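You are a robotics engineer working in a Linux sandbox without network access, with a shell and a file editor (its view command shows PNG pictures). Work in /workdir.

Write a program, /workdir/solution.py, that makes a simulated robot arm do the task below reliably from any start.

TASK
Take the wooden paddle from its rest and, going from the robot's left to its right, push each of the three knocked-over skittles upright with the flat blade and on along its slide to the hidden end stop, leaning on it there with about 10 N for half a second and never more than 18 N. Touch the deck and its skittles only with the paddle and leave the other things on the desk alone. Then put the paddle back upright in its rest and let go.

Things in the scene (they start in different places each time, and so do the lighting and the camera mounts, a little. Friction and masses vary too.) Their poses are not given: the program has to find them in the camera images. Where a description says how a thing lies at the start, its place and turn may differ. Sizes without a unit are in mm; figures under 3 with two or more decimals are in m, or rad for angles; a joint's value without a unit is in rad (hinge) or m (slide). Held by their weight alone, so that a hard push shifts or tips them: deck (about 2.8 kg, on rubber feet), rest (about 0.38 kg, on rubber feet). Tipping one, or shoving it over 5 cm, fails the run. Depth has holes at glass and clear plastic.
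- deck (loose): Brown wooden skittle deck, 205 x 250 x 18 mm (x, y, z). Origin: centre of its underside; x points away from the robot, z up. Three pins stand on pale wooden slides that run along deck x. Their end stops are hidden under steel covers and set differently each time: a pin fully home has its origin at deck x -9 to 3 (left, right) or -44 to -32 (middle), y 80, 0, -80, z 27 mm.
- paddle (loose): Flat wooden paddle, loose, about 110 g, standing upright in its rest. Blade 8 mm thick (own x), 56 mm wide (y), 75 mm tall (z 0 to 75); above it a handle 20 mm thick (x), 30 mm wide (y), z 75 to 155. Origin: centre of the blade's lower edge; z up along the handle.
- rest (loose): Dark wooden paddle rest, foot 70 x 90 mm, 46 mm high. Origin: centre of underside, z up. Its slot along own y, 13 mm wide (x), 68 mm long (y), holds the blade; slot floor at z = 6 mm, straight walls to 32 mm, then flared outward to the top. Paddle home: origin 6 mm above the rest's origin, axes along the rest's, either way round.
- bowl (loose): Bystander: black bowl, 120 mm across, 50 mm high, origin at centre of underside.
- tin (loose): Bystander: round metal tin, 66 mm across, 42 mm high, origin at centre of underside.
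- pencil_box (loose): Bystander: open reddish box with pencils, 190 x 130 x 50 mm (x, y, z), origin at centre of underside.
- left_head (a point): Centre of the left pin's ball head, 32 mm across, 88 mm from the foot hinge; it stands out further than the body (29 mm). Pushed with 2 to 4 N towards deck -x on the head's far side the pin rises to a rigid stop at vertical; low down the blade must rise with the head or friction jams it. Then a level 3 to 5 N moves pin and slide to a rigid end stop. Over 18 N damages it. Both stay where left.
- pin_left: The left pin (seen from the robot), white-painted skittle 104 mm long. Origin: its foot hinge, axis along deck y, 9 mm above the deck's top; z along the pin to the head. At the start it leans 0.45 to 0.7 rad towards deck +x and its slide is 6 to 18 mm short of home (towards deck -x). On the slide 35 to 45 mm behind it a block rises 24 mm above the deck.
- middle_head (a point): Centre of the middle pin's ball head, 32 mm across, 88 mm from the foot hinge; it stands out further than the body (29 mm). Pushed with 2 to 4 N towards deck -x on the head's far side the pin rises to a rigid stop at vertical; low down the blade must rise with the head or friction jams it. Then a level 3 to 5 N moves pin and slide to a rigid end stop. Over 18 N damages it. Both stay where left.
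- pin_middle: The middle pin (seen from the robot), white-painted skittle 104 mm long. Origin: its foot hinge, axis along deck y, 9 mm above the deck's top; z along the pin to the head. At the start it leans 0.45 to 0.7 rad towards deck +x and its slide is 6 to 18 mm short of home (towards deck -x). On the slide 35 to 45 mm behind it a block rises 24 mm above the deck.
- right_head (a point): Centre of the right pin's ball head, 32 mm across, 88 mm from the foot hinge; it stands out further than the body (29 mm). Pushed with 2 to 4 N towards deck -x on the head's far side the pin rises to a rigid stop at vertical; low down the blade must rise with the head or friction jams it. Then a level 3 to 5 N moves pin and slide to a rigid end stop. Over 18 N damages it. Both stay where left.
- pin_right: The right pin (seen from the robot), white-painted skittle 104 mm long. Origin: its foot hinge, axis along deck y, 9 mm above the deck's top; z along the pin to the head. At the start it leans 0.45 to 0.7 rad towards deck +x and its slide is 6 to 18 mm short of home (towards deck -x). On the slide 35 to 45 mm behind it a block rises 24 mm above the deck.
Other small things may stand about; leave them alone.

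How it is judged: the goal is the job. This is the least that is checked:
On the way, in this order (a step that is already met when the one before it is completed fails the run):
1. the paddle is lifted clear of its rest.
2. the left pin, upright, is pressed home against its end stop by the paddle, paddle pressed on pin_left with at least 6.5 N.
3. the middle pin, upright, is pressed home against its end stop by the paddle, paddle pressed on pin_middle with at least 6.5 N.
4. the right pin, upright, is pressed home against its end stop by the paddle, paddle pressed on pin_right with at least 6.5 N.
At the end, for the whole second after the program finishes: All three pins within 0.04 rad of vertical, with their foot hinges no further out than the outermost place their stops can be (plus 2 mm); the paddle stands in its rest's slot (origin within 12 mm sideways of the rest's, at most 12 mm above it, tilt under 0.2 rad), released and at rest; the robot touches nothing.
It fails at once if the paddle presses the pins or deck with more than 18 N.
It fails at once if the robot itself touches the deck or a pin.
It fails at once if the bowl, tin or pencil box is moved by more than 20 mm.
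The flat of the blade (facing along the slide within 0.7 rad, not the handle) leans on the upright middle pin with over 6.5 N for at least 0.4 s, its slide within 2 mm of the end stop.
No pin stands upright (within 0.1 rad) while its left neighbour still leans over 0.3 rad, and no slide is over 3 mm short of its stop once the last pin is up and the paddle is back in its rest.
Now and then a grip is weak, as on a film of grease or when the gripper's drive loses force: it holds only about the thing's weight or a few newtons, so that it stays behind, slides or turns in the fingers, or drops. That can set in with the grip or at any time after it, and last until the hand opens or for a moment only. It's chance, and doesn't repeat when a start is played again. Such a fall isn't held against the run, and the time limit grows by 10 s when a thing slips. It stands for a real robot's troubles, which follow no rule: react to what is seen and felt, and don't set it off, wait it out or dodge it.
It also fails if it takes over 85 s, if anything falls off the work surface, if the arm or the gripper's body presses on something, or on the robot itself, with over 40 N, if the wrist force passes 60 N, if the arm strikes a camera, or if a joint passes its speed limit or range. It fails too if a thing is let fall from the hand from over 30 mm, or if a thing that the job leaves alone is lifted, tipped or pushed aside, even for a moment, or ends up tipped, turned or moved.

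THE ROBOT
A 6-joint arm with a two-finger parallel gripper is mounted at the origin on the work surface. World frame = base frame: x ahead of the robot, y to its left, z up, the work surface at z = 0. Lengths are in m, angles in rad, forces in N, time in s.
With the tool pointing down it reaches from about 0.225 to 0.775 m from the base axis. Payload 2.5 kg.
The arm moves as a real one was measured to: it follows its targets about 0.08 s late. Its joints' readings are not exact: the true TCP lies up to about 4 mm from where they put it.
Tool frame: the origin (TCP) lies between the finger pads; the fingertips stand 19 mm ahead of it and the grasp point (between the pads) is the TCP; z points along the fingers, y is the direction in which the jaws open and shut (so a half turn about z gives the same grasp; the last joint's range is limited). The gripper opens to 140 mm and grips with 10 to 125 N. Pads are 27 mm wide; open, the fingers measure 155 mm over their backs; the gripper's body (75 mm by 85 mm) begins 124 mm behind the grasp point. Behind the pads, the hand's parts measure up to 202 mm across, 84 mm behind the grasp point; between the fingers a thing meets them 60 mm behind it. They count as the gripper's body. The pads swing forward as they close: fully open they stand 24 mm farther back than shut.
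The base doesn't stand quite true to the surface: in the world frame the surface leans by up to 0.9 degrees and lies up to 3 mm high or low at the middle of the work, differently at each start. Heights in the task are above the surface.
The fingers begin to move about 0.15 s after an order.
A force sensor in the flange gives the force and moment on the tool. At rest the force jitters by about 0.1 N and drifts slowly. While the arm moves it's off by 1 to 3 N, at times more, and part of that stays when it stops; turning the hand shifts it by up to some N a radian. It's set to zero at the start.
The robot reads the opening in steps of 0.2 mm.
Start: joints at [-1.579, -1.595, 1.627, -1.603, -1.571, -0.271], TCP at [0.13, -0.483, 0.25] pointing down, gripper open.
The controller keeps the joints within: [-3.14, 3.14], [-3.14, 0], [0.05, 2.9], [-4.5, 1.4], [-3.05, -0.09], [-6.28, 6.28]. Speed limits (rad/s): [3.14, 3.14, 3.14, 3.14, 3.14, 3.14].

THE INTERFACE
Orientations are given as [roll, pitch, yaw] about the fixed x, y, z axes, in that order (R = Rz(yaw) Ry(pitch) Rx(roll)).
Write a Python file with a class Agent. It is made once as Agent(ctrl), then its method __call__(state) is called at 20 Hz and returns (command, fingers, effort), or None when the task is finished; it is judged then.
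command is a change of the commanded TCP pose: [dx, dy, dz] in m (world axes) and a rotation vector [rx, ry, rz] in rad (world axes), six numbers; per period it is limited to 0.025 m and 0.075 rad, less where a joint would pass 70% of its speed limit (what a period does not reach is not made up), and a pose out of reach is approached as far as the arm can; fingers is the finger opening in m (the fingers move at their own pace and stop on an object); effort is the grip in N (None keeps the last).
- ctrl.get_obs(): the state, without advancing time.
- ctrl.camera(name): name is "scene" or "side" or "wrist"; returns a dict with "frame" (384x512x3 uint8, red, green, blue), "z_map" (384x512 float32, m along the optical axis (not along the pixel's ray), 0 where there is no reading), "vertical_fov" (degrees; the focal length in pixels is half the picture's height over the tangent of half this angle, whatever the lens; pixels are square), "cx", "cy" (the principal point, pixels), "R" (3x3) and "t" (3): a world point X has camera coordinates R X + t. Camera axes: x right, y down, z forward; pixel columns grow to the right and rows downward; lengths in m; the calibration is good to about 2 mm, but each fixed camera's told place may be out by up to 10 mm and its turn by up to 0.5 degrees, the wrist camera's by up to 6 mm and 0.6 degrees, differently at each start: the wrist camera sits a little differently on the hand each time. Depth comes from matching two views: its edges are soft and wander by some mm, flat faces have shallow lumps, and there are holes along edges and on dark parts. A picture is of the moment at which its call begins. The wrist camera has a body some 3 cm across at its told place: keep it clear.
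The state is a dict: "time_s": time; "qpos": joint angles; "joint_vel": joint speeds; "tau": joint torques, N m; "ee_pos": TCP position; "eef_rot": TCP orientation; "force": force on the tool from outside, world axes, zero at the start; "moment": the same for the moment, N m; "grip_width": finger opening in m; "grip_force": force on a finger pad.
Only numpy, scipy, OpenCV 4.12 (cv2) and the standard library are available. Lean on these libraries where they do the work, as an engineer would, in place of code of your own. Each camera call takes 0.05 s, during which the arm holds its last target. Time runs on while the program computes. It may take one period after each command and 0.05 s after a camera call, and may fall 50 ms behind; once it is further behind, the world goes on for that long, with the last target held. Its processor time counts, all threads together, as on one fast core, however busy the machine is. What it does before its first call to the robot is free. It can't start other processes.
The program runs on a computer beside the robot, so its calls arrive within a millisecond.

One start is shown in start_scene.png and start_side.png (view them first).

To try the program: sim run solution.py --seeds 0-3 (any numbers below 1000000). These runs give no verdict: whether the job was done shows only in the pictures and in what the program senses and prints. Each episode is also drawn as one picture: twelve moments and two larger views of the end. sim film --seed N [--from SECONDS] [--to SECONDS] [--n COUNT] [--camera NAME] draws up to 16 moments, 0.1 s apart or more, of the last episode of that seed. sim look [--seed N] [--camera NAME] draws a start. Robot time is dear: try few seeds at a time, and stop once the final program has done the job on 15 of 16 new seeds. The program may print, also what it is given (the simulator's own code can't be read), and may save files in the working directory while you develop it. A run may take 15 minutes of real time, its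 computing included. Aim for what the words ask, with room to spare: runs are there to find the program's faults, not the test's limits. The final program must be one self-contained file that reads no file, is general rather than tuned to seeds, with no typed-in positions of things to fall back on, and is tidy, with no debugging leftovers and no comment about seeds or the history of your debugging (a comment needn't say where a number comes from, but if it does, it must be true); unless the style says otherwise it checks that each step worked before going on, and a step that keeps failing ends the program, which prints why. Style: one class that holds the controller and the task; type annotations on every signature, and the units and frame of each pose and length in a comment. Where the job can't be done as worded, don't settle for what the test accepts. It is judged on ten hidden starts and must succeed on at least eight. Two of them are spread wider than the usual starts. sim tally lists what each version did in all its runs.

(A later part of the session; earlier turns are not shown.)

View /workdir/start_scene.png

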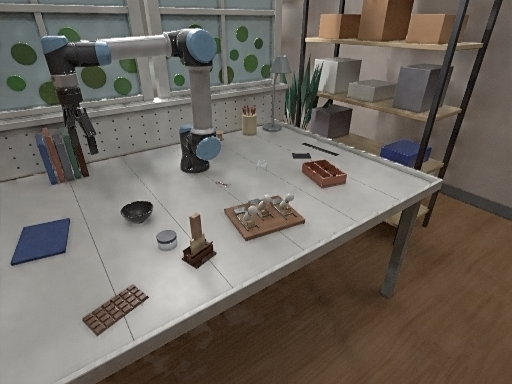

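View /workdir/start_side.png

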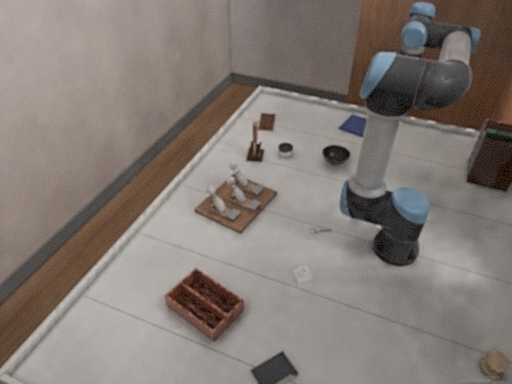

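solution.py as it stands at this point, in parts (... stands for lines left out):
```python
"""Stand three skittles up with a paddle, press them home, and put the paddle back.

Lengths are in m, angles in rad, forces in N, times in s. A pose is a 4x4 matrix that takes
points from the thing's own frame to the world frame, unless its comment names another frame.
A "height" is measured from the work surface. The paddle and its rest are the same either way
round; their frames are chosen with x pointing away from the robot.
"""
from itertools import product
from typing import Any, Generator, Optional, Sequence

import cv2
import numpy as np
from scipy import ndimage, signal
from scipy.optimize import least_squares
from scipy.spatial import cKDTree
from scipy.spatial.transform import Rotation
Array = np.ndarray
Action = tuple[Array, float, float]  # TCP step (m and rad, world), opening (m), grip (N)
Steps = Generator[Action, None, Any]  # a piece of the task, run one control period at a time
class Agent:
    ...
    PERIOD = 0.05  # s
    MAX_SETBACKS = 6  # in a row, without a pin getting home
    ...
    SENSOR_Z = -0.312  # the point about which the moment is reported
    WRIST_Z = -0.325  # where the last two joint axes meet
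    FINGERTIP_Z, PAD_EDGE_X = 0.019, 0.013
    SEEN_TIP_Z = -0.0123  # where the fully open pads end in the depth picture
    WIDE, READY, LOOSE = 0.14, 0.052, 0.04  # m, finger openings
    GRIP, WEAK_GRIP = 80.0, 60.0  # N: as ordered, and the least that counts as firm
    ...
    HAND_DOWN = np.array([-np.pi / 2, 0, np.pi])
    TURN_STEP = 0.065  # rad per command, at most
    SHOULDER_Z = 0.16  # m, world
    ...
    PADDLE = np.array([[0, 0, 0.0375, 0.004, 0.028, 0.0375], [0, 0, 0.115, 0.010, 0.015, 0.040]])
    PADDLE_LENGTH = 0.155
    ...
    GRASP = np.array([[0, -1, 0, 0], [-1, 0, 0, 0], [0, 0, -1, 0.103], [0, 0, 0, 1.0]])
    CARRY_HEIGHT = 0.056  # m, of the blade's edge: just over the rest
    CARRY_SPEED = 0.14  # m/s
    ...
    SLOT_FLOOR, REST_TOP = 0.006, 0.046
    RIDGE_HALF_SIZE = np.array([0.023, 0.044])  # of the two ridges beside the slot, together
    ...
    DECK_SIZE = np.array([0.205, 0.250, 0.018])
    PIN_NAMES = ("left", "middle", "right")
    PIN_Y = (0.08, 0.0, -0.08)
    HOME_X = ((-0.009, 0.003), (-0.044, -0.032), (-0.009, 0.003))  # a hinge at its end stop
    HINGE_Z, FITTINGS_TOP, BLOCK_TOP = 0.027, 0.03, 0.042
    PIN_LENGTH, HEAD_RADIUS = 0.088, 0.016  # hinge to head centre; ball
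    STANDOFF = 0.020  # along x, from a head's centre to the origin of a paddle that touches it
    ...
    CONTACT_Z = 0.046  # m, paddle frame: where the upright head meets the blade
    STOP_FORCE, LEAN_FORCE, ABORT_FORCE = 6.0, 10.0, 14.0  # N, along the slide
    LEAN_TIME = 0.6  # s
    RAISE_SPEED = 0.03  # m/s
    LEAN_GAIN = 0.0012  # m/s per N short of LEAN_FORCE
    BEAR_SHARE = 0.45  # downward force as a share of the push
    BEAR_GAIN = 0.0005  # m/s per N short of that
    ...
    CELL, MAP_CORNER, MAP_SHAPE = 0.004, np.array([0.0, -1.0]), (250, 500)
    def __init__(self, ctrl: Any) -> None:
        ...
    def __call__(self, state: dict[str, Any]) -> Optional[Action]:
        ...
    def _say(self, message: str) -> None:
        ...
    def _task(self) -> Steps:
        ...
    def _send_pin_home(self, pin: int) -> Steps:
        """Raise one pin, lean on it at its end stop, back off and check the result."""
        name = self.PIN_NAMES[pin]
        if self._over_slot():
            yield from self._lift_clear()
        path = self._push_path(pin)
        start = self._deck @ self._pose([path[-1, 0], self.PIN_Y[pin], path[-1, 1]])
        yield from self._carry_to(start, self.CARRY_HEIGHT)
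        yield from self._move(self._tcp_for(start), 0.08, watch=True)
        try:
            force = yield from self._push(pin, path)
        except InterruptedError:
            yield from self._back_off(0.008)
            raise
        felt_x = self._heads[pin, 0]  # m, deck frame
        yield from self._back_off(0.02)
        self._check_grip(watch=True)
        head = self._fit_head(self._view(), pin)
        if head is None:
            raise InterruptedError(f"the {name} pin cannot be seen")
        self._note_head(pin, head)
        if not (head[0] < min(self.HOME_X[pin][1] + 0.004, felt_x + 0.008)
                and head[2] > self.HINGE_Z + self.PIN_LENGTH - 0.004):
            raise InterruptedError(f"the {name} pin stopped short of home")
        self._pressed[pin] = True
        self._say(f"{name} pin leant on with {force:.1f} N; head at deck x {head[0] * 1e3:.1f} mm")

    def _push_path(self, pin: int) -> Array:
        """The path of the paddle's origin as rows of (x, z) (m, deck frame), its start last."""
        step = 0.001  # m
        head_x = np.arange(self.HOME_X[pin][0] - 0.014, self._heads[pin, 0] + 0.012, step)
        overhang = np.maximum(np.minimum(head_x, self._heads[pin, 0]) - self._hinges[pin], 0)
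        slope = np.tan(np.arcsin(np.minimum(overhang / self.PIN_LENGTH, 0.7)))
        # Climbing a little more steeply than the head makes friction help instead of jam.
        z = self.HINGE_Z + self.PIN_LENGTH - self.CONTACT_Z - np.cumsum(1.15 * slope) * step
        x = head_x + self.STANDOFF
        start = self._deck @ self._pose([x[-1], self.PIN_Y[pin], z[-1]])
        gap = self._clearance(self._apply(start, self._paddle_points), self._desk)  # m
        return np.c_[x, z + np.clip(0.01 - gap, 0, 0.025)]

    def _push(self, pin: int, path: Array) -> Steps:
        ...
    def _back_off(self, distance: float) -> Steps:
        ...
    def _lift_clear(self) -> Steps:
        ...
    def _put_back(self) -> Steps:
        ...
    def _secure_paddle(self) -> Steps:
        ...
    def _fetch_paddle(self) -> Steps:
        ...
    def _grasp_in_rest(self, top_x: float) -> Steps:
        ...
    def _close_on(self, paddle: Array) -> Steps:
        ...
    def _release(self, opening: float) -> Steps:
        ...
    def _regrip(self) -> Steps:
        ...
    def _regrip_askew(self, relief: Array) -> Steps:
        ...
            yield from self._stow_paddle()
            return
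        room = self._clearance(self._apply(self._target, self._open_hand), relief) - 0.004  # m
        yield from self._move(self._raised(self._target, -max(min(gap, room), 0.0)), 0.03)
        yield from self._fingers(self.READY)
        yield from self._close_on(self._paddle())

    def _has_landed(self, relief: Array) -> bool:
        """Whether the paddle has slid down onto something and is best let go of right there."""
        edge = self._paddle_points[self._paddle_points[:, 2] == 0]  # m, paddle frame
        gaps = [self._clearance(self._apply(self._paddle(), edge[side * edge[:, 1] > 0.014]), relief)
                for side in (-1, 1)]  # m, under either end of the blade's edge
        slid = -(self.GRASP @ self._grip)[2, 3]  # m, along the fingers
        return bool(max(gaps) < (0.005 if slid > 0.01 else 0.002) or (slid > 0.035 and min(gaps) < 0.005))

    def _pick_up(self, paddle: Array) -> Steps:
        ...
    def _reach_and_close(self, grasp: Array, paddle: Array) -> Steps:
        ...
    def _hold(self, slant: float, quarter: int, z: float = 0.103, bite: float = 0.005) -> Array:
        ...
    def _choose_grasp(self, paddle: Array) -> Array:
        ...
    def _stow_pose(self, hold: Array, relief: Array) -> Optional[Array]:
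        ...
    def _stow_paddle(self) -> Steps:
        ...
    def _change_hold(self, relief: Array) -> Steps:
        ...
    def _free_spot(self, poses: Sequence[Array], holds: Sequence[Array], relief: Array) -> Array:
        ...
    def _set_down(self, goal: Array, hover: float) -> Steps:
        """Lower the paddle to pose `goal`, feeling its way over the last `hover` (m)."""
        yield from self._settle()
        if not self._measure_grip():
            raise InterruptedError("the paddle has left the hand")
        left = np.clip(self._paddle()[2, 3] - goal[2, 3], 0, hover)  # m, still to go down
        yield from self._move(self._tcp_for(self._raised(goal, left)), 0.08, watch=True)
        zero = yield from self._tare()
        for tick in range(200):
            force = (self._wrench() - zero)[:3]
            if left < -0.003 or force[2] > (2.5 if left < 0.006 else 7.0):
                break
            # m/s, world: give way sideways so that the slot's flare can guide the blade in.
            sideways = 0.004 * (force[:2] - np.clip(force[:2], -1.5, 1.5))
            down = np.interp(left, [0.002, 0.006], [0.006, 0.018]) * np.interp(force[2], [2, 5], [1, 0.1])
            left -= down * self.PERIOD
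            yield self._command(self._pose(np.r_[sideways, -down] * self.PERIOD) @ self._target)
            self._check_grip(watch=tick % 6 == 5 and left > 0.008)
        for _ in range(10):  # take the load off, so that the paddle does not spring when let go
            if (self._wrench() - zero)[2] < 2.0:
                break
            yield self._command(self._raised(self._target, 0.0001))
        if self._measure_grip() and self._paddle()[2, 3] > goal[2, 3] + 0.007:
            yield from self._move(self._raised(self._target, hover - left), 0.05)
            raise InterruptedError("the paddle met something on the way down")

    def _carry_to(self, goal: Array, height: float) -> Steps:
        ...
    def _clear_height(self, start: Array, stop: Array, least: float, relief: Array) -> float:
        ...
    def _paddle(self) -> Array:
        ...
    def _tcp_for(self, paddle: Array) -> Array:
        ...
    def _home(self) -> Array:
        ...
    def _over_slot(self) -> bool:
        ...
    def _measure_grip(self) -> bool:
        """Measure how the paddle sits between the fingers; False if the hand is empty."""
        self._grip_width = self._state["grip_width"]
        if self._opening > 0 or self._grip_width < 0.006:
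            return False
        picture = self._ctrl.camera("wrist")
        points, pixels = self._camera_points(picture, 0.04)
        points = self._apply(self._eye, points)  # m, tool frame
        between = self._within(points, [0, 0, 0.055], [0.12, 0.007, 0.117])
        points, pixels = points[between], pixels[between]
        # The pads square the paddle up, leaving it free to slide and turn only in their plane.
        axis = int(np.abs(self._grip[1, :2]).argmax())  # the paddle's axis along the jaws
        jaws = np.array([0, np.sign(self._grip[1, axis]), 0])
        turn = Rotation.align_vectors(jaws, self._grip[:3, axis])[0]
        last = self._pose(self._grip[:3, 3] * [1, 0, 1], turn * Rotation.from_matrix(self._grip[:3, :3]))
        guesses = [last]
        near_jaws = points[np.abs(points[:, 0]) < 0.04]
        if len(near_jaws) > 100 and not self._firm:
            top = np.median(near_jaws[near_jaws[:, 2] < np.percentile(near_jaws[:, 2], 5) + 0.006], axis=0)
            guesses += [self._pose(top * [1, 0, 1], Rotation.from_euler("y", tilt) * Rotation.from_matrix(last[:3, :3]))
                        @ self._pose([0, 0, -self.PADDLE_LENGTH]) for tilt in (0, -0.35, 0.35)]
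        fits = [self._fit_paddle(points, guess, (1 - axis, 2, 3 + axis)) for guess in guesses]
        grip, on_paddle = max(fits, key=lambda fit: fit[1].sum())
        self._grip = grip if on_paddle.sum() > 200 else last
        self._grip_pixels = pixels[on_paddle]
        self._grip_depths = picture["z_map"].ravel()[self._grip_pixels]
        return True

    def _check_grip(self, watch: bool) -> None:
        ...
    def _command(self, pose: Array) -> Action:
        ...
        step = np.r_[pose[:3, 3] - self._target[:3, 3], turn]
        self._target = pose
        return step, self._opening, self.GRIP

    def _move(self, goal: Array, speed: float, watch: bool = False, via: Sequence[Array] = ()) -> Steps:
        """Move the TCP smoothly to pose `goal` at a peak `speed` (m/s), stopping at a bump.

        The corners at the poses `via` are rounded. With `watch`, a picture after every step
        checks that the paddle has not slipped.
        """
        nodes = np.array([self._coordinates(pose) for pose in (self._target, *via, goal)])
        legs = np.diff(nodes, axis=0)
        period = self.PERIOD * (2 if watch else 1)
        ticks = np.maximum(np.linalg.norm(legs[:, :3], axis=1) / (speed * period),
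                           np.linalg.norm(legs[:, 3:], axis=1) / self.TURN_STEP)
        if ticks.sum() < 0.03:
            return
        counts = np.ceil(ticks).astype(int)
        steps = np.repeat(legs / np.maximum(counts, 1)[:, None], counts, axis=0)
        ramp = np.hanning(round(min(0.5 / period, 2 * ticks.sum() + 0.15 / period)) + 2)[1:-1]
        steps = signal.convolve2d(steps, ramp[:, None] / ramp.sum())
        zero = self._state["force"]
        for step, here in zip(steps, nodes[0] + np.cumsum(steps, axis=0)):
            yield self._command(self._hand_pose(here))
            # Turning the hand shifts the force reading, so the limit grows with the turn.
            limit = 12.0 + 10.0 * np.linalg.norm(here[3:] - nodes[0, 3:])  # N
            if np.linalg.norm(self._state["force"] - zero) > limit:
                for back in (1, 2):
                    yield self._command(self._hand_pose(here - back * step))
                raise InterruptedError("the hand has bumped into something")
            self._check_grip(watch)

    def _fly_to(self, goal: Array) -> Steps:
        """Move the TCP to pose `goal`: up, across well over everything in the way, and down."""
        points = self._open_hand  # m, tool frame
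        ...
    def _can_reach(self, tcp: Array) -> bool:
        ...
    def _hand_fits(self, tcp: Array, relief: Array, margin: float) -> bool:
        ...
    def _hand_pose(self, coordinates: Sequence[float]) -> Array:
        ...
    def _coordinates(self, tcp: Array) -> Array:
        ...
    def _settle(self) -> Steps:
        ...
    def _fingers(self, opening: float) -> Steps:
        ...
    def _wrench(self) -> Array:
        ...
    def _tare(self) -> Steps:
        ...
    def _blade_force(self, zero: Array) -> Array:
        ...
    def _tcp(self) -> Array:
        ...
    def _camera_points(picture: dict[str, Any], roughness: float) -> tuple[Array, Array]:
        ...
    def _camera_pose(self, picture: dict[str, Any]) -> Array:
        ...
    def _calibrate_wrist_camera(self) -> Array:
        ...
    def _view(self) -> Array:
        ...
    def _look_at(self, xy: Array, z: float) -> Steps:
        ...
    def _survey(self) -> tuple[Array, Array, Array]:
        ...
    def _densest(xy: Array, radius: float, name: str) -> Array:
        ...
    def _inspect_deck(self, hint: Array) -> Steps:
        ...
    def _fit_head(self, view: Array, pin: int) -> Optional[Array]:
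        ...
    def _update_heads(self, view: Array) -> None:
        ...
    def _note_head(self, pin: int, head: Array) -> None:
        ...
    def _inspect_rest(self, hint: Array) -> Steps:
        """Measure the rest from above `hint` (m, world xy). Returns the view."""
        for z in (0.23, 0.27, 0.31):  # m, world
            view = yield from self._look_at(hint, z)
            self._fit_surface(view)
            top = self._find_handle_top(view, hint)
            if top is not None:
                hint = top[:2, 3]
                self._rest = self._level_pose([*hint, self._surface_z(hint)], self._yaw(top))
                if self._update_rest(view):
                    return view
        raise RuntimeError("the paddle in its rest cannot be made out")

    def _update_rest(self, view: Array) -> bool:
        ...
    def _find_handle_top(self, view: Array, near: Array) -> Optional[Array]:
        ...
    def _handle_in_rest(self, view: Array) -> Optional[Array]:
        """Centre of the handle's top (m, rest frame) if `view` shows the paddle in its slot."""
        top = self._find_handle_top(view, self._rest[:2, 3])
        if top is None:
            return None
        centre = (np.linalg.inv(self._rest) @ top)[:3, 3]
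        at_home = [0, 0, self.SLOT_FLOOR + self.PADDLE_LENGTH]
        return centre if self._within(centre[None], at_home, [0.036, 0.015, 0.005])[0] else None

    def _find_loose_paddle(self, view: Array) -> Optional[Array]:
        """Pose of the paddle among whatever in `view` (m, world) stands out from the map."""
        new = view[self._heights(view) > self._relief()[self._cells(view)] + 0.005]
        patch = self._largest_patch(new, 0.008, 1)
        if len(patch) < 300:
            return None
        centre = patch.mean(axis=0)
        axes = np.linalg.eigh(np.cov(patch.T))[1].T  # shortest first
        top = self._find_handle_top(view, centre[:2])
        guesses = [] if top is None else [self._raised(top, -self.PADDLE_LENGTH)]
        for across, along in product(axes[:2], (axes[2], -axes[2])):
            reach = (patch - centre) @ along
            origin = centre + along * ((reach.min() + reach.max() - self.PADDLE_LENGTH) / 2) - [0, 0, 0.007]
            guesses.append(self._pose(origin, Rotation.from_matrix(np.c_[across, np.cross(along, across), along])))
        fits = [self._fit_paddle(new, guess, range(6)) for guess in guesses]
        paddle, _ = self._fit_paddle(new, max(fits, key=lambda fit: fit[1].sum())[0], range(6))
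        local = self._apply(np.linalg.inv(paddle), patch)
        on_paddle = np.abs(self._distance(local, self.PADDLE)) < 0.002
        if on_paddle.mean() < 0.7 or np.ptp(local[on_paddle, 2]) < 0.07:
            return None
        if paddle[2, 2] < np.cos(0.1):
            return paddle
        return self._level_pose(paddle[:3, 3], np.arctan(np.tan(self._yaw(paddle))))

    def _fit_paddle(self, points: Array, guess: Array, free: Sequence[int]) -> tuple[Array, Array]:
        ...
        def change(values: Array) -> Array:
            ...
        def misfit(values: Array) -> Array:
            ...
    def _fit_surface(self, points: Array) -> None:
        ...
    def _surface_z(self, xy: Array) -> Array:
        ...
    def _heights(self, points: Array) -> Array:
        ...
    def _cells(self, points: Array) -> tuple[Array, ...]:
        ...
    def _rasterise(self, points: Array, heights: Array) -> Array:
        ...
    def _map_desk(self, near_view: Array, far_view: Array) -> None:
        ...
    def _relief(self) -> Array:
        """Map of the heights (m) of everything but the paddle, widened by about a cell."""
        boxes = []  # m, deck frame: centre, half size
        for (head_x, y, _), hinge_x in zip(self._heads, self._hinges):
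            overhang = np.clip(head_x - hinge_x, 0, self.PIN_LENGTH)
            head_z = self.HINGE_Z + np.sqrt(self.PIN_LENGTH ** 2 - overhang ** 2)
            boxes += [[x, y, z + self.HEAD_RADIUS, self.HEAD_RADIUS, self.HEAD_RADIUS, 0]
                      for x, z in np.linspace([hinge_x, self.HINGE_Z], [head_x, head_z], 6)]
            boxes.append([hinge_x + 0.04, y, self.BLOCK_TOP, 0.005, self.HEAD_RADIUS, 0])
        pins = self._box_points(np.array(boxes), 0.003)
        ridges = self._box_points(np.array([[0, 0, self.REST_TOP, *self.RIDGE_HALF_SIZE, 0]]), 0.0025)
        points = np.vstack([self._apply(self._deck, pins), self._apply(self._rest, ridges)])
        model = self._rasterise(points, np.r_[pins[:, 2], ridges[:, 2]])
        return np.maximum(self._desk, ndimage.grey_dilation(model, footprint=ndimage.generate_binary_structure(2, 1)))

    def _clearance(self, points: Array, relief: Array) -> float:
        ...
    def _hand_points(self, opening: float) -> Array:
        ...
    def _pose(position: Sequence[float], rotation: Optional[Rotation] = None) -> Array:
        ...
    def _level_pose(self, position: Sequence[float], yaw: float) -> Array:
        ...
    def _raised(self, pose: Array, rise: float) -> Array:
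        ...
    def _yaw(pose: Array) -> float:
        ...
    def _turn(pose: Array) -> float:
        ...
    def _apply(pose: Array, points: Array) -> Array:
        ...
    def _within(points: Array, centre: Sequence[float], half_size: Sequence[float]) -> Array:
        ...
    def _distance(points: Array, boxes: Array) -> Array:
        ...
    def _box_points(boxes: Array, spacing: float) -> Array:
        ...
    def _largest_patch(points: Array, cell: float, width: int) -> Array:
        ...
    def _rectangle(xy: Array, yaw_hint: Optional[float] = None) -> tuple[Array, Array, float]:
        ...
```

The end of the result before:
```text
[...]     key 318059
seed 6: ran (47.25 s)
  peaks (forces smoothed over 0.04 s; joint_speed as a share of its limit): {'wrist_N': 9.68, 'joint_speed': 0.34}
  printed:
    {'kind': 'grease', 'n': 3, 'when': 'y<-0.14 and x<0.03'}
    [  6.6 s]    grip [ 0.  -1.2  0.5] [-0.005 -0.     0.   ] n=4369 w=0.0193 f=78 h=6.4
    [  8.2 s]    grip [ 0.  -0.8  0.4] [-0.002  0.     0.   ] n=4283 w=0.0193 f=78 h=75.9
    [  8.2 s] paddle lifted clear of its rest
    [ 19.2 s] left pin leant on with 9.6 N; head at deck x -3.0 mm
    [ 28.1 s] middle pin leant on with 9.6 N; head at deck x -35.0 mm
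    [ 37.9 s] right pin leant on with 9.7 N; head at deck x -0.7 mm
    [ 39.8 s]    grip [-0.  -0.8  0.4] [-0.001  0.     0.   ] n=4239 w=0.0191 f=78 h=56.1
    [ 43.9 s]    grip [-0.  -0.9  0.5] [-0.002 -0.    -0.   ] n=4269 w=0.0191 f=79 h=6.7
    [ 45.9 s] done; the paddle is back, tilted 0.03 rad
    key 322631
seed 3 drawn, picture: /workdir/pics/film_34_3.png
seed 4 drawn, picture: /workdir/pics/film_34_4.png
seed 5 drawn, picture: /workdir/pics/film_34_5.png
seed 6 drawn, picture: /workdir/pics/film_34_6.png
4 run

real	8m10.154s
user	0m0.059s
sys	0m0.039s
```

```bash
cd /workdir; python3 - <<'E'
s=open('solution.py').read()
def rep(a,b):
    global s
    assert s.count(a)==1,(a,s.count(a)); s=s.replace(a,b)
rep("self.HOME_X[pin][0] - 0.014, self._heads[pin, 0] + 0.012, step)","self.HOME_X[pin][0] - 0.022, self._heads[pin, 0] + 0.012, step)")
rep("min(self.HOME_X[pin][1] + 0.004, felt_x + 0.008)","min(self.HOME_X[pin][1] + 0.006, felt_x + 0.009)")
rep("self.HINGE_Z + self.PIN_LENGTH - 0.004)","self.HINGE_Z + self.PIN_LENGTH - 0.005)")
rep('''        for z in (0.23, 0.27, 0.31):  # m, world
''','''        for z in (0.23, 0.29, 0.22):  # m, world
''')
rep('''        raise RuntimeError("the paddle in its rest cannot be made out")
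''','''        if top is None:
            raise RuntimeError("the paddle in its rest cannot be made out")
        self._say("the rest is too dark to measure; its pose is taken from the paddle")
        return view
''')
rep('''A "height" is measured from the work surface. The paddle''','''A "height" is measured from the work surface, and a "relief" is a map of heights on a grid in
world x and y. Gaps, margins and tolerances are plain distances in m. The paddle''')
rep('''Gaps, margins and tolerances are plain distances in m. The paddle and its rest are the same either way
round; their''','''Gaps, margins and tolerances are plain distances in m. The paddle and its rest
are the same either way round; their''')
rep('''round; their frames are chosen with x pointing away from the robot.''','''round; their frames are chosen with x pointing away from the robot.''')
open('solution.py','w').write(s)
E
awk 'length>110{print FILENAME": "FNR": "length}' solution.py; wc -l solution.py; sed -n 1,330p solution.py
```

```text
solution.py: 558: 120
solution.py: 896: 115
solution.py: 987: 118
1077 solution.py
"""Stand three skittles up with a paddle, press them home, and put the paddle back.

Lengths are in m, angles in rad, forces in N, times in s. A pose is a 4x4 matrix that takes
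points from the thing's own frame to the world frame, unless its comment names another frame.
A "height" is measured from the work surface, and a "relief" is a map of heights on a grid in
world x and y. Gaps, margins and tolerances are plain distances in m. The paddle and its rest
are the same either way round; their frames are chosen with x pointing away from the robot.
"""
from itertools import product
from typing import Any, Generator, Optional, Sequence

import cv2
import numpy as np
from scipy import ndimage, signal
from scipy.optimize import least_squares
from scipy.spatial import cKDTree
from scipy.spatial.transform import Rotation

Array = np.ndarray
Action = tuple[Array, float, float]  # TCP step (m and rad, world), opening (m), grip (N)
Steps = Generator[Action, None, Any]  # a piece of the task, run one control period at a time


class Agent:
    """The controller and the task, written as a generator that yields one action per period.

    A step that is disturbed (a slip, an unexpected touch, a failed check) raises
    InterruptedError; the task then secures the paddle and tries the step again.
    RuntimeError ends the program.
    """

    PERIOD = 0.05  # s
    MAX_SETBACKS = 6  # in a row, without a pin getting home

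    # Hand. Lengths in m, tool frame.
    SENSOR_Z = -0.312  # the point about which the moment is reported
    WRIST_Z = -0.325  # where the last two joint axes meet
    FINGERTIP_Z, PAD_EDGE_X = 0.019, 0.013
    SEEN_TIP_Z = -0.0123  # where the fully open pads end in the depth picture
    WIDE, READY, LOOSE = 0.14, 0.052, 0.04  # m, finger openings
    GRIP, WEAK_GRIP = 80.0, 60.0  # N: as ordered, and the least that counts as firm
    # Yaw, pitch and roll (rad, world) of the hand pointing down, its camera on the right.
    HAND_DOWN = np.array([-np.pi / 2, 0, np.pi])
    TURN_STEP = 0.065  # rad per command, at most
    SHOULDER_Z = 0.16  # m, world

    # Paddle. Lengths in m, paddle frame; blade and handle as boxes (centre, half size).
    PADDLE = np.array([[0, 0, 0.0375, 0.004, 0.028, 0.0375], [0, 0, 0.115, 0.010, 0.015, 0.040]])
    PADDLE_LENGTH = 0.155
    # Pose of the TCP in the paddle frame: a deep grasp with the jaws across the handle's flats,
    # so that the push is carried by the pads' faces and not by friction.
    GRASP = np.array([[0, -1, 0, 0], [-1, 0, 0, 0], [0, 0, -1, 0.103], [0, 0, 0, 1.0]])
    CARRY_HEIGHT = 0.056  # m, of the blade's edge: just over the rest
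    CARRY_SPEED = 0.14  # m/s

    # Rest. Lengths in m, rest frame.
    SLOT_FLOOR, REST_TOP = 0.006, 0.046
    RIDGE_HALF_SIZE = np.array([0.023, 0.044])  # of the two ridges beside the slot, together

    # Deck and pins. Lengths in m, deck frame.
    DECK_SIZE = np.array([0.205, 0.250, 0.018])
    PIN_NAMES = ("left", "middle", "right")
    PIN_Y = (0.08, 0.0, -0.08)
    HOME_X = ((-0.009, 0.003), (-0.044, -0.032), (-0.009, 0.003))  # a hinge at its end stop
    HINGE_Z, FITTINGS_TOP, BLOCK_TOP = 0.027, 0.03, 0.042
    PIN_LENGTH, HEAD_RADIUS = 0.088, 0.016  # hinge to head centre; ball
    STANDOFF = 0.020  # along x, from a head's centre to the origin of a paddle that touches it

    # Push.
    CONTACT_Z = 0.046  # m, paddle frame: where the upright head meets the blade
    STOP_FORCE, LEAN_FORCE, ABORT_FORCE = 6.0, 10.0, 14.0  # N, along the slide
    LEAN_TIME = 0.6  # s
    RAISE_SPEED = 0.03  # m/s
    LEAN_GAIN = 0.0012  # m/s per N short of LEAN_FORCE
    BEAR_SHARE = 0.45  # downward force as a share of the push
    BEAR_GAIN = 0.0005  # m/s per N short of that

    # Height map of the desk. Lengths in m, world.
    CELL, MAP_CORNER, MAP_SHAPE = 0.004, np.array([0.0, -1.0]), (250, 500)

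    def __init__(self, ctrl: Any) -> None:
        self._ctrl = ctrl
        self._state = ctrl.get_obs()
        self._target = self._tcp()  # commanded TCP pose
        self._opening = self.WIDE  # m, commanded; 0 while gripping
        self._eye = self._calibrate_wrist_camera()  # pose of the wrist camera in the tool frame
        self._surface = np.zeros(3)  # the work surface is z = a x + b y + c (m, world)
        self._desk = np.zeros(self.MAP_SHAPE)  # m, heights of all but the paddle, rest and pins
        self._seen = np.zeros(self.MAP_SHAPE, bool)  # cells that the wrist camera has seen
        self._deck = np.eye(4)  # pose
        self._rest = np.eye(4)  # pose
        self._heads = np.zeros((3, 3))  # m, deck frame: centres of the pins' heads
        self._hinges = np.zeros(3)  # m, deck frame: x of the pins' hinges
        self._pressed = [False] * 3  # which pins have been pressed home and seen to be there
        self._grip = np.linalg.inv(self.GRASP)  # pose of the paddle in the tool frame
        self._grip_width = 0.0  # m, when the grip was last measured
        self._grip_pixels = np.empty(0, int)  # wrist camera pixels that then showed the paddle
        self._grip_depths = np.empty(0)  # m, their depths along the optical axis
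        self._firm = False  # no sign of a weak grip since the fingers closed
        self._paddle_points = self._box_points(self.PADDLE, 0.005)  # m, paddle frame
        self._open_hand = self._hand_points(self.READY)  # m, tool frame
        self._script = self._task()

    def __call__(self, state: dict[str, Any]) -> Optional[Action]:
        self._state = state
        try:
            return next(self._script, None)
        except (RuntimeError, InterruptedError) as reason:
            self._say(f"giving up: {reason}")
            return None

    def _say(self, message: str) -> None:
        print(f"[{self._state['time_s']:5.1f} s] {message}")

    # ------------------------------------------------------------------ the job

    def _task(self) -> Steps:
        pins_hint, paddle_hint, far_view = self._survey()
        deck_view = yield from self._inspect_deck(pins_hint)
        rest_view = yield from self._inspect_rest(paddle_hint)
        self._map_desk(np.vstack([deck_view, rest_view]), far_view)
        setbacks = 0
        while True:
            try:
                yield from self._secure_paddle()
                while not all(self._pressed):
                    yield from self._send_pin_home(self._pressed.index(False))
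                    setbacks = 0
                yield from self._put_back()
                return
            except InterruptedError as trouble:
                setbacks += 1
                if setbacks > self.MAX_SETBACKS:
                    raise RuntimeError(f"{trouble} ({setbacks} setbacks in a row)") from trouble
                self._say(f"{trouble}; recovering")

    def _send_pin_home(self, pin: int) -> Steps:
        """Raise one pin, lean on it at its end stop, back off and check the result."""
        name = self.PIN_NAMES[pin]
        if self._over_slot():
            yield from self._lift_clear()
        path = self._push_path(pin)
        start = self._deck @ self._pose([path[-1, 0], self.PIN_Y[pin], path[-1, 1]])
        yield from self._carry_to(start, self.CARRY_HEIGHT)
        yield from self._move(self._tcp_for(start), 0.08, watch=True)
        try:
            force = yield from self._push(pin, path)
        except InterruptedError:
            yield from self._back_off(0.008)
            raise
        felt_x = self._heads[pin, 0]  # m, deck frame
        yield from self._back_off(0.02)
        self._check_grip(watch=True)
        head = self._fit_head(self._view(), pin)
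        if head is None:
            raise InterruptedError(f"the {name} pin cannot be seen")
        self._note_head(pin, head)
        if not (head[0] < min(self.HOME_X[pin][1] + 0.006, felt_x + 0.009)
                and head[2] > self.HINGE_Z + self.PIN_LENGTH - 0.005):
            raise InterruptedError(f"the {name} pin stopped short of home")
        self._pressed[pin] = True
        self._say(f"{name} pin leant on with {force:.1f} N; head at deck x {head[0] * 1e3:.1f} mm")

    def _push_path(self, pin: int) -> Array:
        """The path of the paddle's origin as rows of (x, z) (m, deck frame), its start last."""
        step = 0.001  # m
        head_x = np.arange(self.HOME_X[pin][0] - 0.022, self._heads[pin, 0] + 0.012, step)
        overhang = np.maximum(np.minimum(head_x, self._heads[pin, 0]) - self._hinges[pin], 0)
        slope = np.tan(np.arcsin(np.minimum(overhang / self.PIN_LENGTH, 0.7)))
        # Climbing a little more steeply than the head makes friction help instead of jam.
        z = self.HINGE_Z + self.PIN_LENGTH - self.CONTACT_Z - np.cumsum(1.15 * slope) * step
        x = head_x + self.STANDOFF
        start = self._deck @ self._pose([x[-1], self.PIN_Y[pin], z[-1]])
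        gap = self._clearance(self._apply(start, self._paddle_points), self._desk)  # m
        return np.c_[x, z + np.clip(0.01 - gap, 0, 0.025)]

    def _push(self, pin: int, path: Array) -> Steps:
        """Follow `path` (m, deck frame) to the end stop and lean there. Returns the force (N).

        On a smooth desk the deck itself slides at about LEAN_FORCE. So the blade also bears
        down on the head, which loads the deck's feet, and the lean is cut short if it still does.
        """
        name = self.PIN_NAMES[pin]
        slow_x = self.HOME_X[pin][1] + self.STANDOFF + 0.004  # m, deck frame: a stop may be near
        zero = yield from self._tare()
        x, sink = path[-1, 0], 0.0  # m, deck frame: along the path, and below it
        lean_ticks = round(self.LEAN_TIME / self.PERIOD)
        at_stop = []  # N, the forces since they passed what the slide takes
        for tick in range(300):
            force = self._blade_force(zero) @ self._deck[:3, 0]
            reading = (self._wrench() - zero)[:3]  # N, world
            if force > self.ABORT_FORCE or np.linalg.norm(reading) > 16.0:
                raise InterruptedError(f"the {name} pin resists too hard")
            if x < path[0, 0]:
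                raise InterruptedError(f"no end stop felt behind the {name} pin")
            at_stop = at_stop + [force] if force > self.STOP_FORCE else []
            lean = np.array(at_stop[-lean_ticks:])
            if len(lean) == lean_ticks and np.abs(lean - self.LEAN_FORCE).max() < 1.0:
                return lean.mean()
            if len(at_stop) > 3 * lean_ticks:
                self._say(f"the deck gives way at {max(at_stop):.1f} N; not pushing harder")
                return lean.mean()
            if x > slow_x and not at_stop:
                speed = min(self.RAISE_SPEED, 0.006 * (tick + 1))
            else:
                speed = self.LEAN_GAIN * (self.LEAN_FORCE - force)
            if x <= slow_x:
                sink += self.BEAR_GAIN * (self.BEAR_SHARE * force - reading[2]) * self.PERIOD
                sink = np.clip(sink, 0, 0.006)
            x -= speed * self.PERIOD
            paddle = self._deck @ self._pose([x, self.PIN_Y[pin], np.interp(x, *path.T) - sink])
            yield self._command(self._tcp_for(paddle))
            if force > 1.0:
                self._note_head(pin, np.array([x - self.STANDOFF, *self._heads[pin, 1:]]))
            self._check_grip(watch=tick % 4 == 3 and not at_stop)
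        raise InterruptedError(f"no steady force on the {name} pin")

    def _back_off(self, distance: float) -> Steps:
        """Draw the blade `distance` (m) back along deck x."""
        for _ in range(round(distance / 0.002)):
            yield self._command(self._pose(0.002 * self._deck[:3, 0]) @ self._target)
        yield from self._settle()

    def _lift_clear(self) -> Steps:
        """Draw the paddle straight up out of its rest."""
        clear_z = self._rest[2, 3] + self.REST_TOP + 0.03  # m, world: for the blade's edge
        yield from self._move(self._raised(self._target, clear_z - self._paddle()[2, 3]), 0.07, watch=True)
        yield from self._settle()
        self._check_grip(watch=True)
        self._measure_grip()
        self._say("paddle lifted clear of its rest")

    def _put_back(self) -> Steps:
        """Stand the paddle in its rest, let go and check that it stays upright."""
        if not self._over_slot():
            yield from self._carry_to(self._home(), self.CARRY_HEIGHT)
        yield from self._settle()
        self._update_rest(self._view())
        yield from self._set_down(self._home(), self.REST_TOP)
        yield from self._release(self.READY)
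        yield from self._move(self._raised(self._target, 0.11), 0.15)
        yield from self._settle()
        top = self._handle_in_rest(self._view())
        if top is None or np.linalg.norm(top[:2]) > 0.014:
            raise InterruptedError("the paddle does not stand upright in its rest")
        self._say(f"done; the paddle is back, tilted {np.linalg.norm(top[:2]) / top[2]:.2f} rad")

    # ------------------------------------------------------------------ holding the paddle

    def _secure_paddle(self) -> Steps:
        """From any state, get a firm, straight and deep hold on the paddle."""
        for _ in range(6):
            yield from self._settle()
            if not self._measure_grip():
                yield from self._fetch_paddle()
                continue
            self._update_heads(self._view())
            error = self.GRASP @ self._grip  # pose of the paddle in its ideal frame
            if self._firm and self._turn(error) < 0.06 and np.linalg.norm(error[:3, 3]) < 0.008:
                return
            yield from self._regrip()
        raise RuntimeError("no proper hold on the paddle can be had")

    def _fetch_paddle(self) -> Steps:
        """With an empty hand, find the paddle and close the fingers on it."""
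        here = self._target[:2, 3]  # m, world
        yield from self._move(self._raised(self._target, max(0.0, 0.23 - self._target[2, 3])), 0.2)
        self._opening = self.WIDE
        # m, world: TCP positions to look from
        for xy, z in ((here, 0.23), (here, 0.36), (self._deck[:2, 3], 0.36), (self._rest[:2, 3], 0.3)):
            view = yield from self._look_at(xy, z)
            self._update_heads(view)
            top = self._handle_in_rest(view)
            if top is not None:
                yield from self._grasp_in_rest(top[0])
                return
            paddle = self._find_loose_paddle(view)
            if paddle is not None:
                yield from self._pick_up(paddle)
                return
        raise RuntimeError("the paddle cannot be found")

    def _grasp_in_rest(self, top_x: float) -> Steps:
        """Grasp the paddle in its rest, its handle's top being at `top_x` (m, rest frame)."""
        around = self._home() @ self._pose([top_x * 0.8, 0, 0]) @ self.GRASP
        self._opening = self.READY
        yield from self._fly_to(self._raised(around, 0.085))
        yield from self._move(around, 0.1)
        # A paddle that leans in the slot is nudged upright before the fingers close.
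        centred = self._home() @ self._pose([np.clip(top_x, -0.001, 0.001), 0, 0]) @ self.GRASP
        yield from self._move(centred, 0.05)
        yield from self._close_on(self._home())

    def _close_on(self, paddle: Array) -> Steps:
        """Close the fingers on the paddle, expected at pose `paddle`."""
        yield from self._fingers(0.0)
        self._grip = np.linalg.inv(self._target) @ paddle
        self._grip_width = self._state["grip_width"]
        self._firm = self._state["grip_force"] > self.WEAK_GRIP

    def _release(self, opening: float) -> Steps:
        """Let go, by a hair at first so that the paddle settles, then to `opening` (m)."""
        yield from self._fingers(self._state["grip_width"] + 0.003)
        yield from self._fingers(opening)

    def _regrip(self) -> Steps:
        """Stand the paddle on something, open the fingers and take hold of it afresh."""
        paddle, relief = self._paddle(), self._relief()
        if self._turn(self.GRASP @ self._grip) > 0.7 or paddle[2, 2] < np.cos(0.7):
            yield from self._regrip_askew(relief)
            return
        standing = self._level_pose(paddle[:3, 3], self._yaw(paddle))
        offset = (np.linalg.inv(self._rest) @ paddle)[:3, 3]  # m, rest frame
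        if self._over_slot() or (np.linalg.norm(offset[:2]) < 0.09 and offset[2] > self.REST_TOP - 0.006):
            standing = self._home()
            if not self._over_slot():
                yield from self._carry_to(standing, self.REST_TOP)
            yield from self._set_down(standing, self.REST_TOP)
        elif self._firm or not self._has_landed(relief):
            standing = self._free_spot([standing], [self.GRASP], relief)
            yield from self._carry_to(standing, 0.015)
            yield from self._set_down(standing, 0.015)
        yield from self._release(self.LOOSE)
        # Beside a pin the hand cannot go all the way down; the next regrip makes up for that.
        grasp = standing @ self.GRASP
        gap = self._clearance(self._apply(grasp, self._hand_points(self.LOOSE)), relief)  # m
        yield from self._move(self._raised(grasp, np.clip(0.008 - gap, 0, 0.06)), 0.07)
        yield from self._close_on(standing)
        self._say("paddle gripped afresh")
```

```bash
cd /workdir; python3 - <<'E'
s=open('solution.py').read()
def rep(a,b):
    global s
    assert s.count(a)==1,(a,s.count(a)); s=s.replace(a,b)
rep('''        if len(near_jaws) > 100 and not self._firm:
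''','''        if len(near_jaws) > 100:
''')
rep('''            guesses += [self._pose(top * [1, 0, 1], Rotation.from_euler("y", tilt) * Rotation.from_matrix(last[:3, :3]))
                        @ self._pose([0, 0, -self.PADDLE_LENGTH]) for tilt in (0, -0.35, 0.35)]
''','''            guesses += [self._pose(top * [1, 0, 1], Rotation.from_euler("y", tilt) * squared)
                        @ self._pose([0, 0, -self.PADDLE_LENGTH]) for tilt in (0, -0.35, 0.35)]
''')
rep('''        turn = Rotation.align_vectors(jaws, self._grip[:3, axis])[0]
        last = self._pose(self._grip[:3, 3] * [1, 0, 1], turn * Rotation.from_matrix(self._grip[:3, :3]))
''','''        squared = (Rotation.align_vectors(jaws, self._grip[:3, axis])[0]
                   * Rotation.from_matrix(self._grip[:3, :3]))
        last = self._pose(self._grip[:3, 3] * [1, 0, 1], squared)  # tool frame, like the guesses
''')
rep('''        if self._opening > 0 or self._grip_width < 0.006:
''','''        if self._opening > 0 or self._grip_width < 0.006:
            self._firm = False
''')
rep('''        self._say("paddle gripped afresh")
''','')
rep('''        paddle, relief = self._paddle(), self._relief()
        if self._turn''','''        paddle, relief = self._paddle(), self._relief()
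        slid = -(self.GRASP @ self._grip)[2, 3]  # m, along the fingers
        self._say(f"renewing the grip; the paddle sits {slid * 1e3:.0f} mm low in the hand")
        if self._turn''')
rep("not self._has_landed(relief)","not self._has_landed(slid, relief)")
rep('''    def _has_landed(self, relief: Array) -> bool:
        """Whether the paddle has slid down onto something and is best let go of right there."""''','''    def _has_landed(self, slid: float, relief: Array) -> bool:
        """Whether the paddle, having `slid` (m), stands on something and is best let go of there."""''')
rep('''edge
        slid = -(self.GRASP @ self._grip)[2, 3]  # m, along the fingers
''','''edge
''')
rep('''            guesses.append(self._pose(origin, Rotation.from_matrix(np.c_[across, np.cross(along, across), along])))
''','''            rotation = Rotation.from_matrix(np.c_[across, np.cross(along, across), along])
            guesses.append(self._pose(origin, rotation))
''')
rep('''        return np.maximum(self._desk, ndimage.grey_dilation(model, footprint=ndimage.generate_binary_structure(2, 1)))
''','''        cross = ndimage.generate_binary_structure(2, 1)
        return np.maximum(self._desk, ndimage.grey_dilation(model, footprint=cross))
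''')
open('solution.py','w').write(s)
E
grep -o "def [a-z_]*" solution.py | sort | uniq -d; time sim run solution.py --seeds 100-103
```

```text
seed 100: ran (46.9 s)
  peaks (forces smoothed over 0.04 s; joint_speed as a share of its limit): {'wrist_N': 9.68, 'joint_speed': 0.35}
  printed:
    [  8.7 s] paddle lifted clear of its rest
    [ 20.4 s] left pin leant on with 9.6 N; head at deck x -3.3 mm
    [ 28.0 s] middle pin leant on with 9.6 N; head at deck x -31.4 mm
    [ 36.5 s] right pin leant on with 9.6 N; head at deck x 1.8 mm
    [ 45.5 s] done; the paddle is back, tilted 0.02 rad
seed 101: ran (52.2 s, 0.1 s of it while the program computed)
  peaks (forces smoothed over 0.04 s; joint_speed as a share of its limit): {'wrist_N': 9.83, 'joint_speed': 0.43}
  printed:
    [  8.3 s] paddle lifted clear of its rest
    [ 10.2 s] the grip has lost its force; recovering
    [ 10.3 s] renewing the grip; the paddle sits 3 mm low in the hand
    [ 25.4 s] left pin leant on with 9.6 N; head at deck x -0.3 mm
    [ 33.2 s] middle pin leant on with 9.7 N; head at deck x -40.0 mm
    [ 42.5 s] right pin leant on with 9.6 N; head at deck x -10.4 mm
    [ 50.9 s] done; the paddle is back, tilted 0.01 rad
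seed 102: ran (50.12 s, 0.07 s of it while the program computed)
  peaks (forces smoothed over 0.04 s; joint_speed as a share of its limit): {'wrist_N': 9.77, 'joint_speed': 0.37}
  printed:
    [  8.3 s] paddle lifted clear of its rest
    [ 20.1 s] left pin leant on with 9.6 N; head at deck x -2.1 mm
    [ 29.3 s] middle pin leant on with 9.6 N; head at deck x -42.4 mm
    [ 39.5 s] right pin leant on with 9.6 N; head at deck x -7.8 mm
    [ 48.8 s] done; the paddle is back, tilted 0.02 rad
seed 103: ran (54.28 s, 0.08 s of it while the program computed)
  peaks (forces smoothed over 0.04 s; joint_speed as a share of its limit): {'wrist_N': 9.81, 'joint_speed': 0.42}
  printed:
    [  9.0 s] paddle lifted clear of its rest
    [ 23.2 s] left pin leant on with 9.6 N; head at deck x -4.1 mm
    [ 32.5 s] middle pin leant on with 9.6 N; head at deck x -36.2 mm
    [ 42.4 s] right pin leant on with 9.6 N; head at deck x -0.4 mm
    [ 52.9 s] done; the paddle is back, tilted 0.01 rad
seed 100 drawn, picture: /workdir/pics/film_38_100.png
seed 101 drawn, picture: /workdir/pics/film_38_101.png
seed 102 drawn, picture: /workdir/pics/film_38_102.png
seed 103 drawn, picture: /workdir/pics/film_38_103.png
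4 run

real	7m23.921s
user	0m0.067s
sys	0m0.017s
```

```bash
cd /workdir; cat > dev/timed.py <<'E'
import sys,time
sys.path.insert(0,'/workdir')
import solution
class Spy:
    def __init__(s,c): s.c=c; s.n=0; s.t=0
    def get_obs(s): return s.c.get_obs()
    def camera(s,n):
        t=time.time(); p=s.c.camera(n); s.t+=time.time()-t; s.n+=1; return p
class Agent(solution.Agent):
    def __init__(s,c): s.t0=time.time(); s.spy=Spy(c); super().__init__(s.spy)
    def __call__(s,st):
        a=super().__call__(st)
        if a is None: print('pictures',s.spy.n,'wall in camera',round(s.spy.t),'wall',round(time.time()-s.t0))
        return a
E
uptime; time sim run dev/timed.py --seeds 104-105
```

View /workdir/pics/film_38_101.png

```text
 07:59:55 up  1:08,  0 users,  load average: 2.03, 3.55, 3.41
seed 104: ran (49.72 s, 0.07 s of it while the program computed)
  peaks (forces smoothed over 0.04 s; joint_speed as a share of its limit): {'wrist_N': 9.88, 'joint_speed': 0.39}
  printed:
    [  8.6 s] paddle lifted clear of its rest
    [ 21.1 s] left pin leant on with 9.7 N; head at deck x -5.7 mm
    [ 30.0 s] middle pin leant on with 9.6 N; head at deck x -39.8 mm
    [ 38.9 s] right pin leant on with 9.6 N; head at deck x -0.2 mm
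    [ 48.4 s] done; the paddle is back, tilted 0.02 rad
    pictures 238 wall in camera 138 wall 239
seed 105: ran (52.16 s, 0.06 s of it while the program computed)
  peaks (forces smoothed over 0.04 s; joint_speed as a share of its limit): {'wrist_N': 9.78, 'joint_speed': 0.45}
  printed:
    [  8.9 s] paddle lifted clear of its rest
    [ 21.7 s] left pin leant on with 9.6 N; head at deck x 0.1 mm
    [ 31.5 s] middle pin leant on with 9.6 N; head at deck x -40.2 mm
    [ 40.5 s] right pin leant on with 9.6 N; head at deck x -5.0 mm
    [ 50.8 s] done; the paddle is back, tilted 0.01 rad
    pictures 253 wall in camera 234 wall 338
seed 104 drawn, picture: /workdir/pics/film_40_104.png
seed 105 drawn, picture: /workdir/pics/film_40_105.png
2 run

real	5m46.958s
user	0m0.075s
sys	0m0.013s
```

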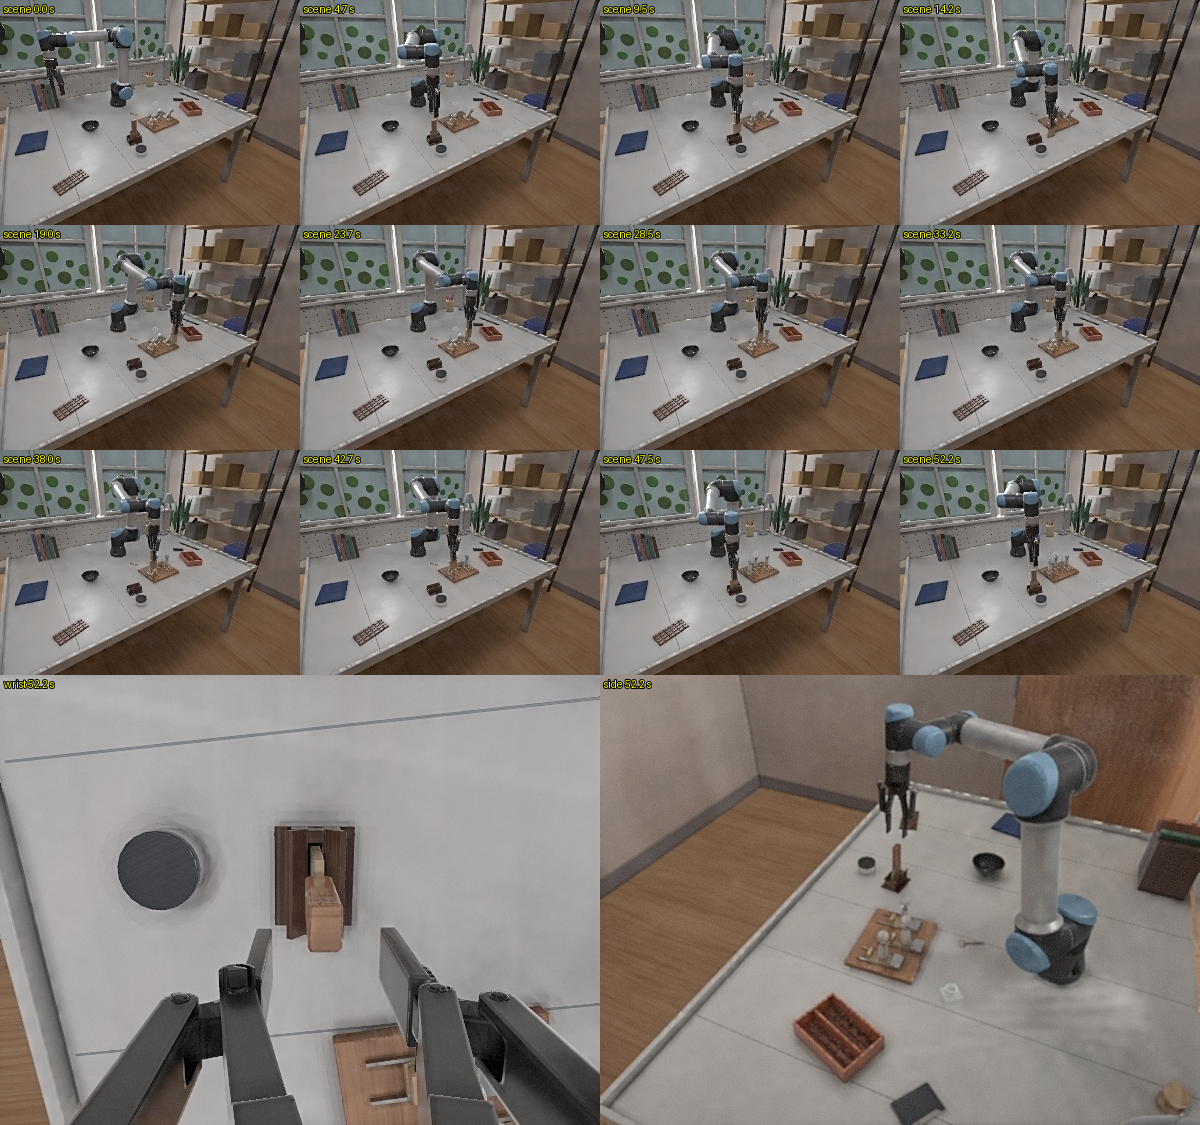

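```bash
cd /workdir; python3 - <<'E'
s=open('solution.py').read()
def rep(a,b):
    global s
    assert s.count(a)==1,(a,s.count(a)); s=s.replace(a,b)
rep('''With `watch`, a picture after every step
        checks that the paddle has not slipped.''','''With `watch`, a picture after every
        centimetre checks that the paddle has not slipped.''')
rep('''        period = self.PERIOD * (2 if watch else 1)
''','''        period = self.PERIOD * (2 if watch else 1)  # s; a picture takes as long as a step
''')
rep('''        zero = self._state["force"]
        for step''','''        zero, last_look = self._state["force"], nodes[0, :3]  # N; m, world
        for step''')
rep('''something")
            self._check_grip(watch)
''','''something")
            look = watch and np.linalg.norm(here[:3] - last_look) > 0.01
            if look:
                last_look = here[:3]
            self._check_grip(look)
''')
rep("tick % 4 == 3 and not at_stop","tick % 8 == 0 and not at_stop")
rep("tick % 6 == 5 and left","tick % 10 == 9 and left")
open('solution.py','w').write(s)
E
time sim run solution.py --seeds 200-203
```

```text
seed 200: ran (50.98 s, 0.07 s of it while the program computed)
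  peaks (forces smoothed over 0.04 s; joint_speed as a share of its limit): {'wrist_N': 9.79, 'joint_speed': 0.45}
  printed:
    [  7.5 s] the grip has lost its force; recovering
    [  7.6 s] renewing the grip; the paddle sits -0 mm low in the hand
    [ 11.3 s] paddle lifted clear of its rest
    [ 22.4 s] left pin leant on with 9.6 N; head at deck x -3.6 mm
    [ 31.2 s] middle pin leant on with 9.6 N; head at deck x -42.1 mm
    [ 40.4 s] right pin leant on with 9.6 N; head at deck x -10.8 mm
    [ 49.6 s] done; the paddle is back, tilted 0.00 rad
seed 201: ran (44.63 s, 0.13 s of it while the program computed)
  peaks (forces smoothed over 0.04 s; joint_speed as a share of its limit): {'wrist_N': 9.86, 'joint_speed': 0.36}
  printed:
    [  8.5 s] paddle lifted clear of its rest
    [ 19.6 s] left pin leant on with 9.6 N; head at deck x -3.7 mm
    [ 26.6 s] middle pin leant on with 9.6 N; head at deck x -31.1 mm
    [ 34.1 s] right pin leant on with 9.6 N; head at deck x 1.7 mm
    [ 43.3 s] done; the paddle is back, tilted 0.02 rad
seed 202: ran (50.41 s, 0.11 s of it while the program computed)
  peaks (forces smoothed over 0.04 s; joint_speed as a share of its limit): {'wrist_N': 9.94, 'joint_speed': 0.41}
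  printed:
    [  7.6 s] the grip has lost its force; recovering
    [  7.7 s] renewing the grip; the paddle sits 0 mm low in the hand
    [ 11.3 s] paddle lifted clear of its rest
    [ 23.5 s] left pin leant on with 9.6 N; head at deck x -7.4 mm
    [ 32.0 s] middle pin leant on with 9.6 N; head at deck x -42.5 mm
    [ 40.1 s] right pin leant on with 9.6 N; head at deck x 2.0 mm
    [ 49.1 s] done; the paddle is back, tilted 0.01 rad
seed 203: ran (46.68 s, 0.12 s of it while the program computed)
  peaks (forces smoothed over 0.04 s; joint_speed as a share of its limit): {'wrist_N': 9.93, 'joint_speed': 0.37}
  printed:
    [  7.9 s] paddle lifted clear of its rest
    [ 19.1 s] left pin leant on with 9.6 N; head at deck x -7.1 mm
    [ 28.3 s] middle pin leant on with 9.6 N; head at deck x -43.3 mm
    [ 37.1 s] right pin leant on with 9.6 N; head at deck x -3.6 mm
    [ 45.3 s] done; the paddle is back, tilted 0.00 rad
seed 200 drawn, picture: /workdir/pics/film_44_200.png
seed 201 drawn, picture: /workdir/pics/film_44_201.png
seed 202 drawn, picture: /workdir/pics/film_44_202.png
seed 203 drawn, picture: /workdir/pics/film_44_203.png
4 run

real	3m46.378s
user	0m0.046s
sys	0m0.026s
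```

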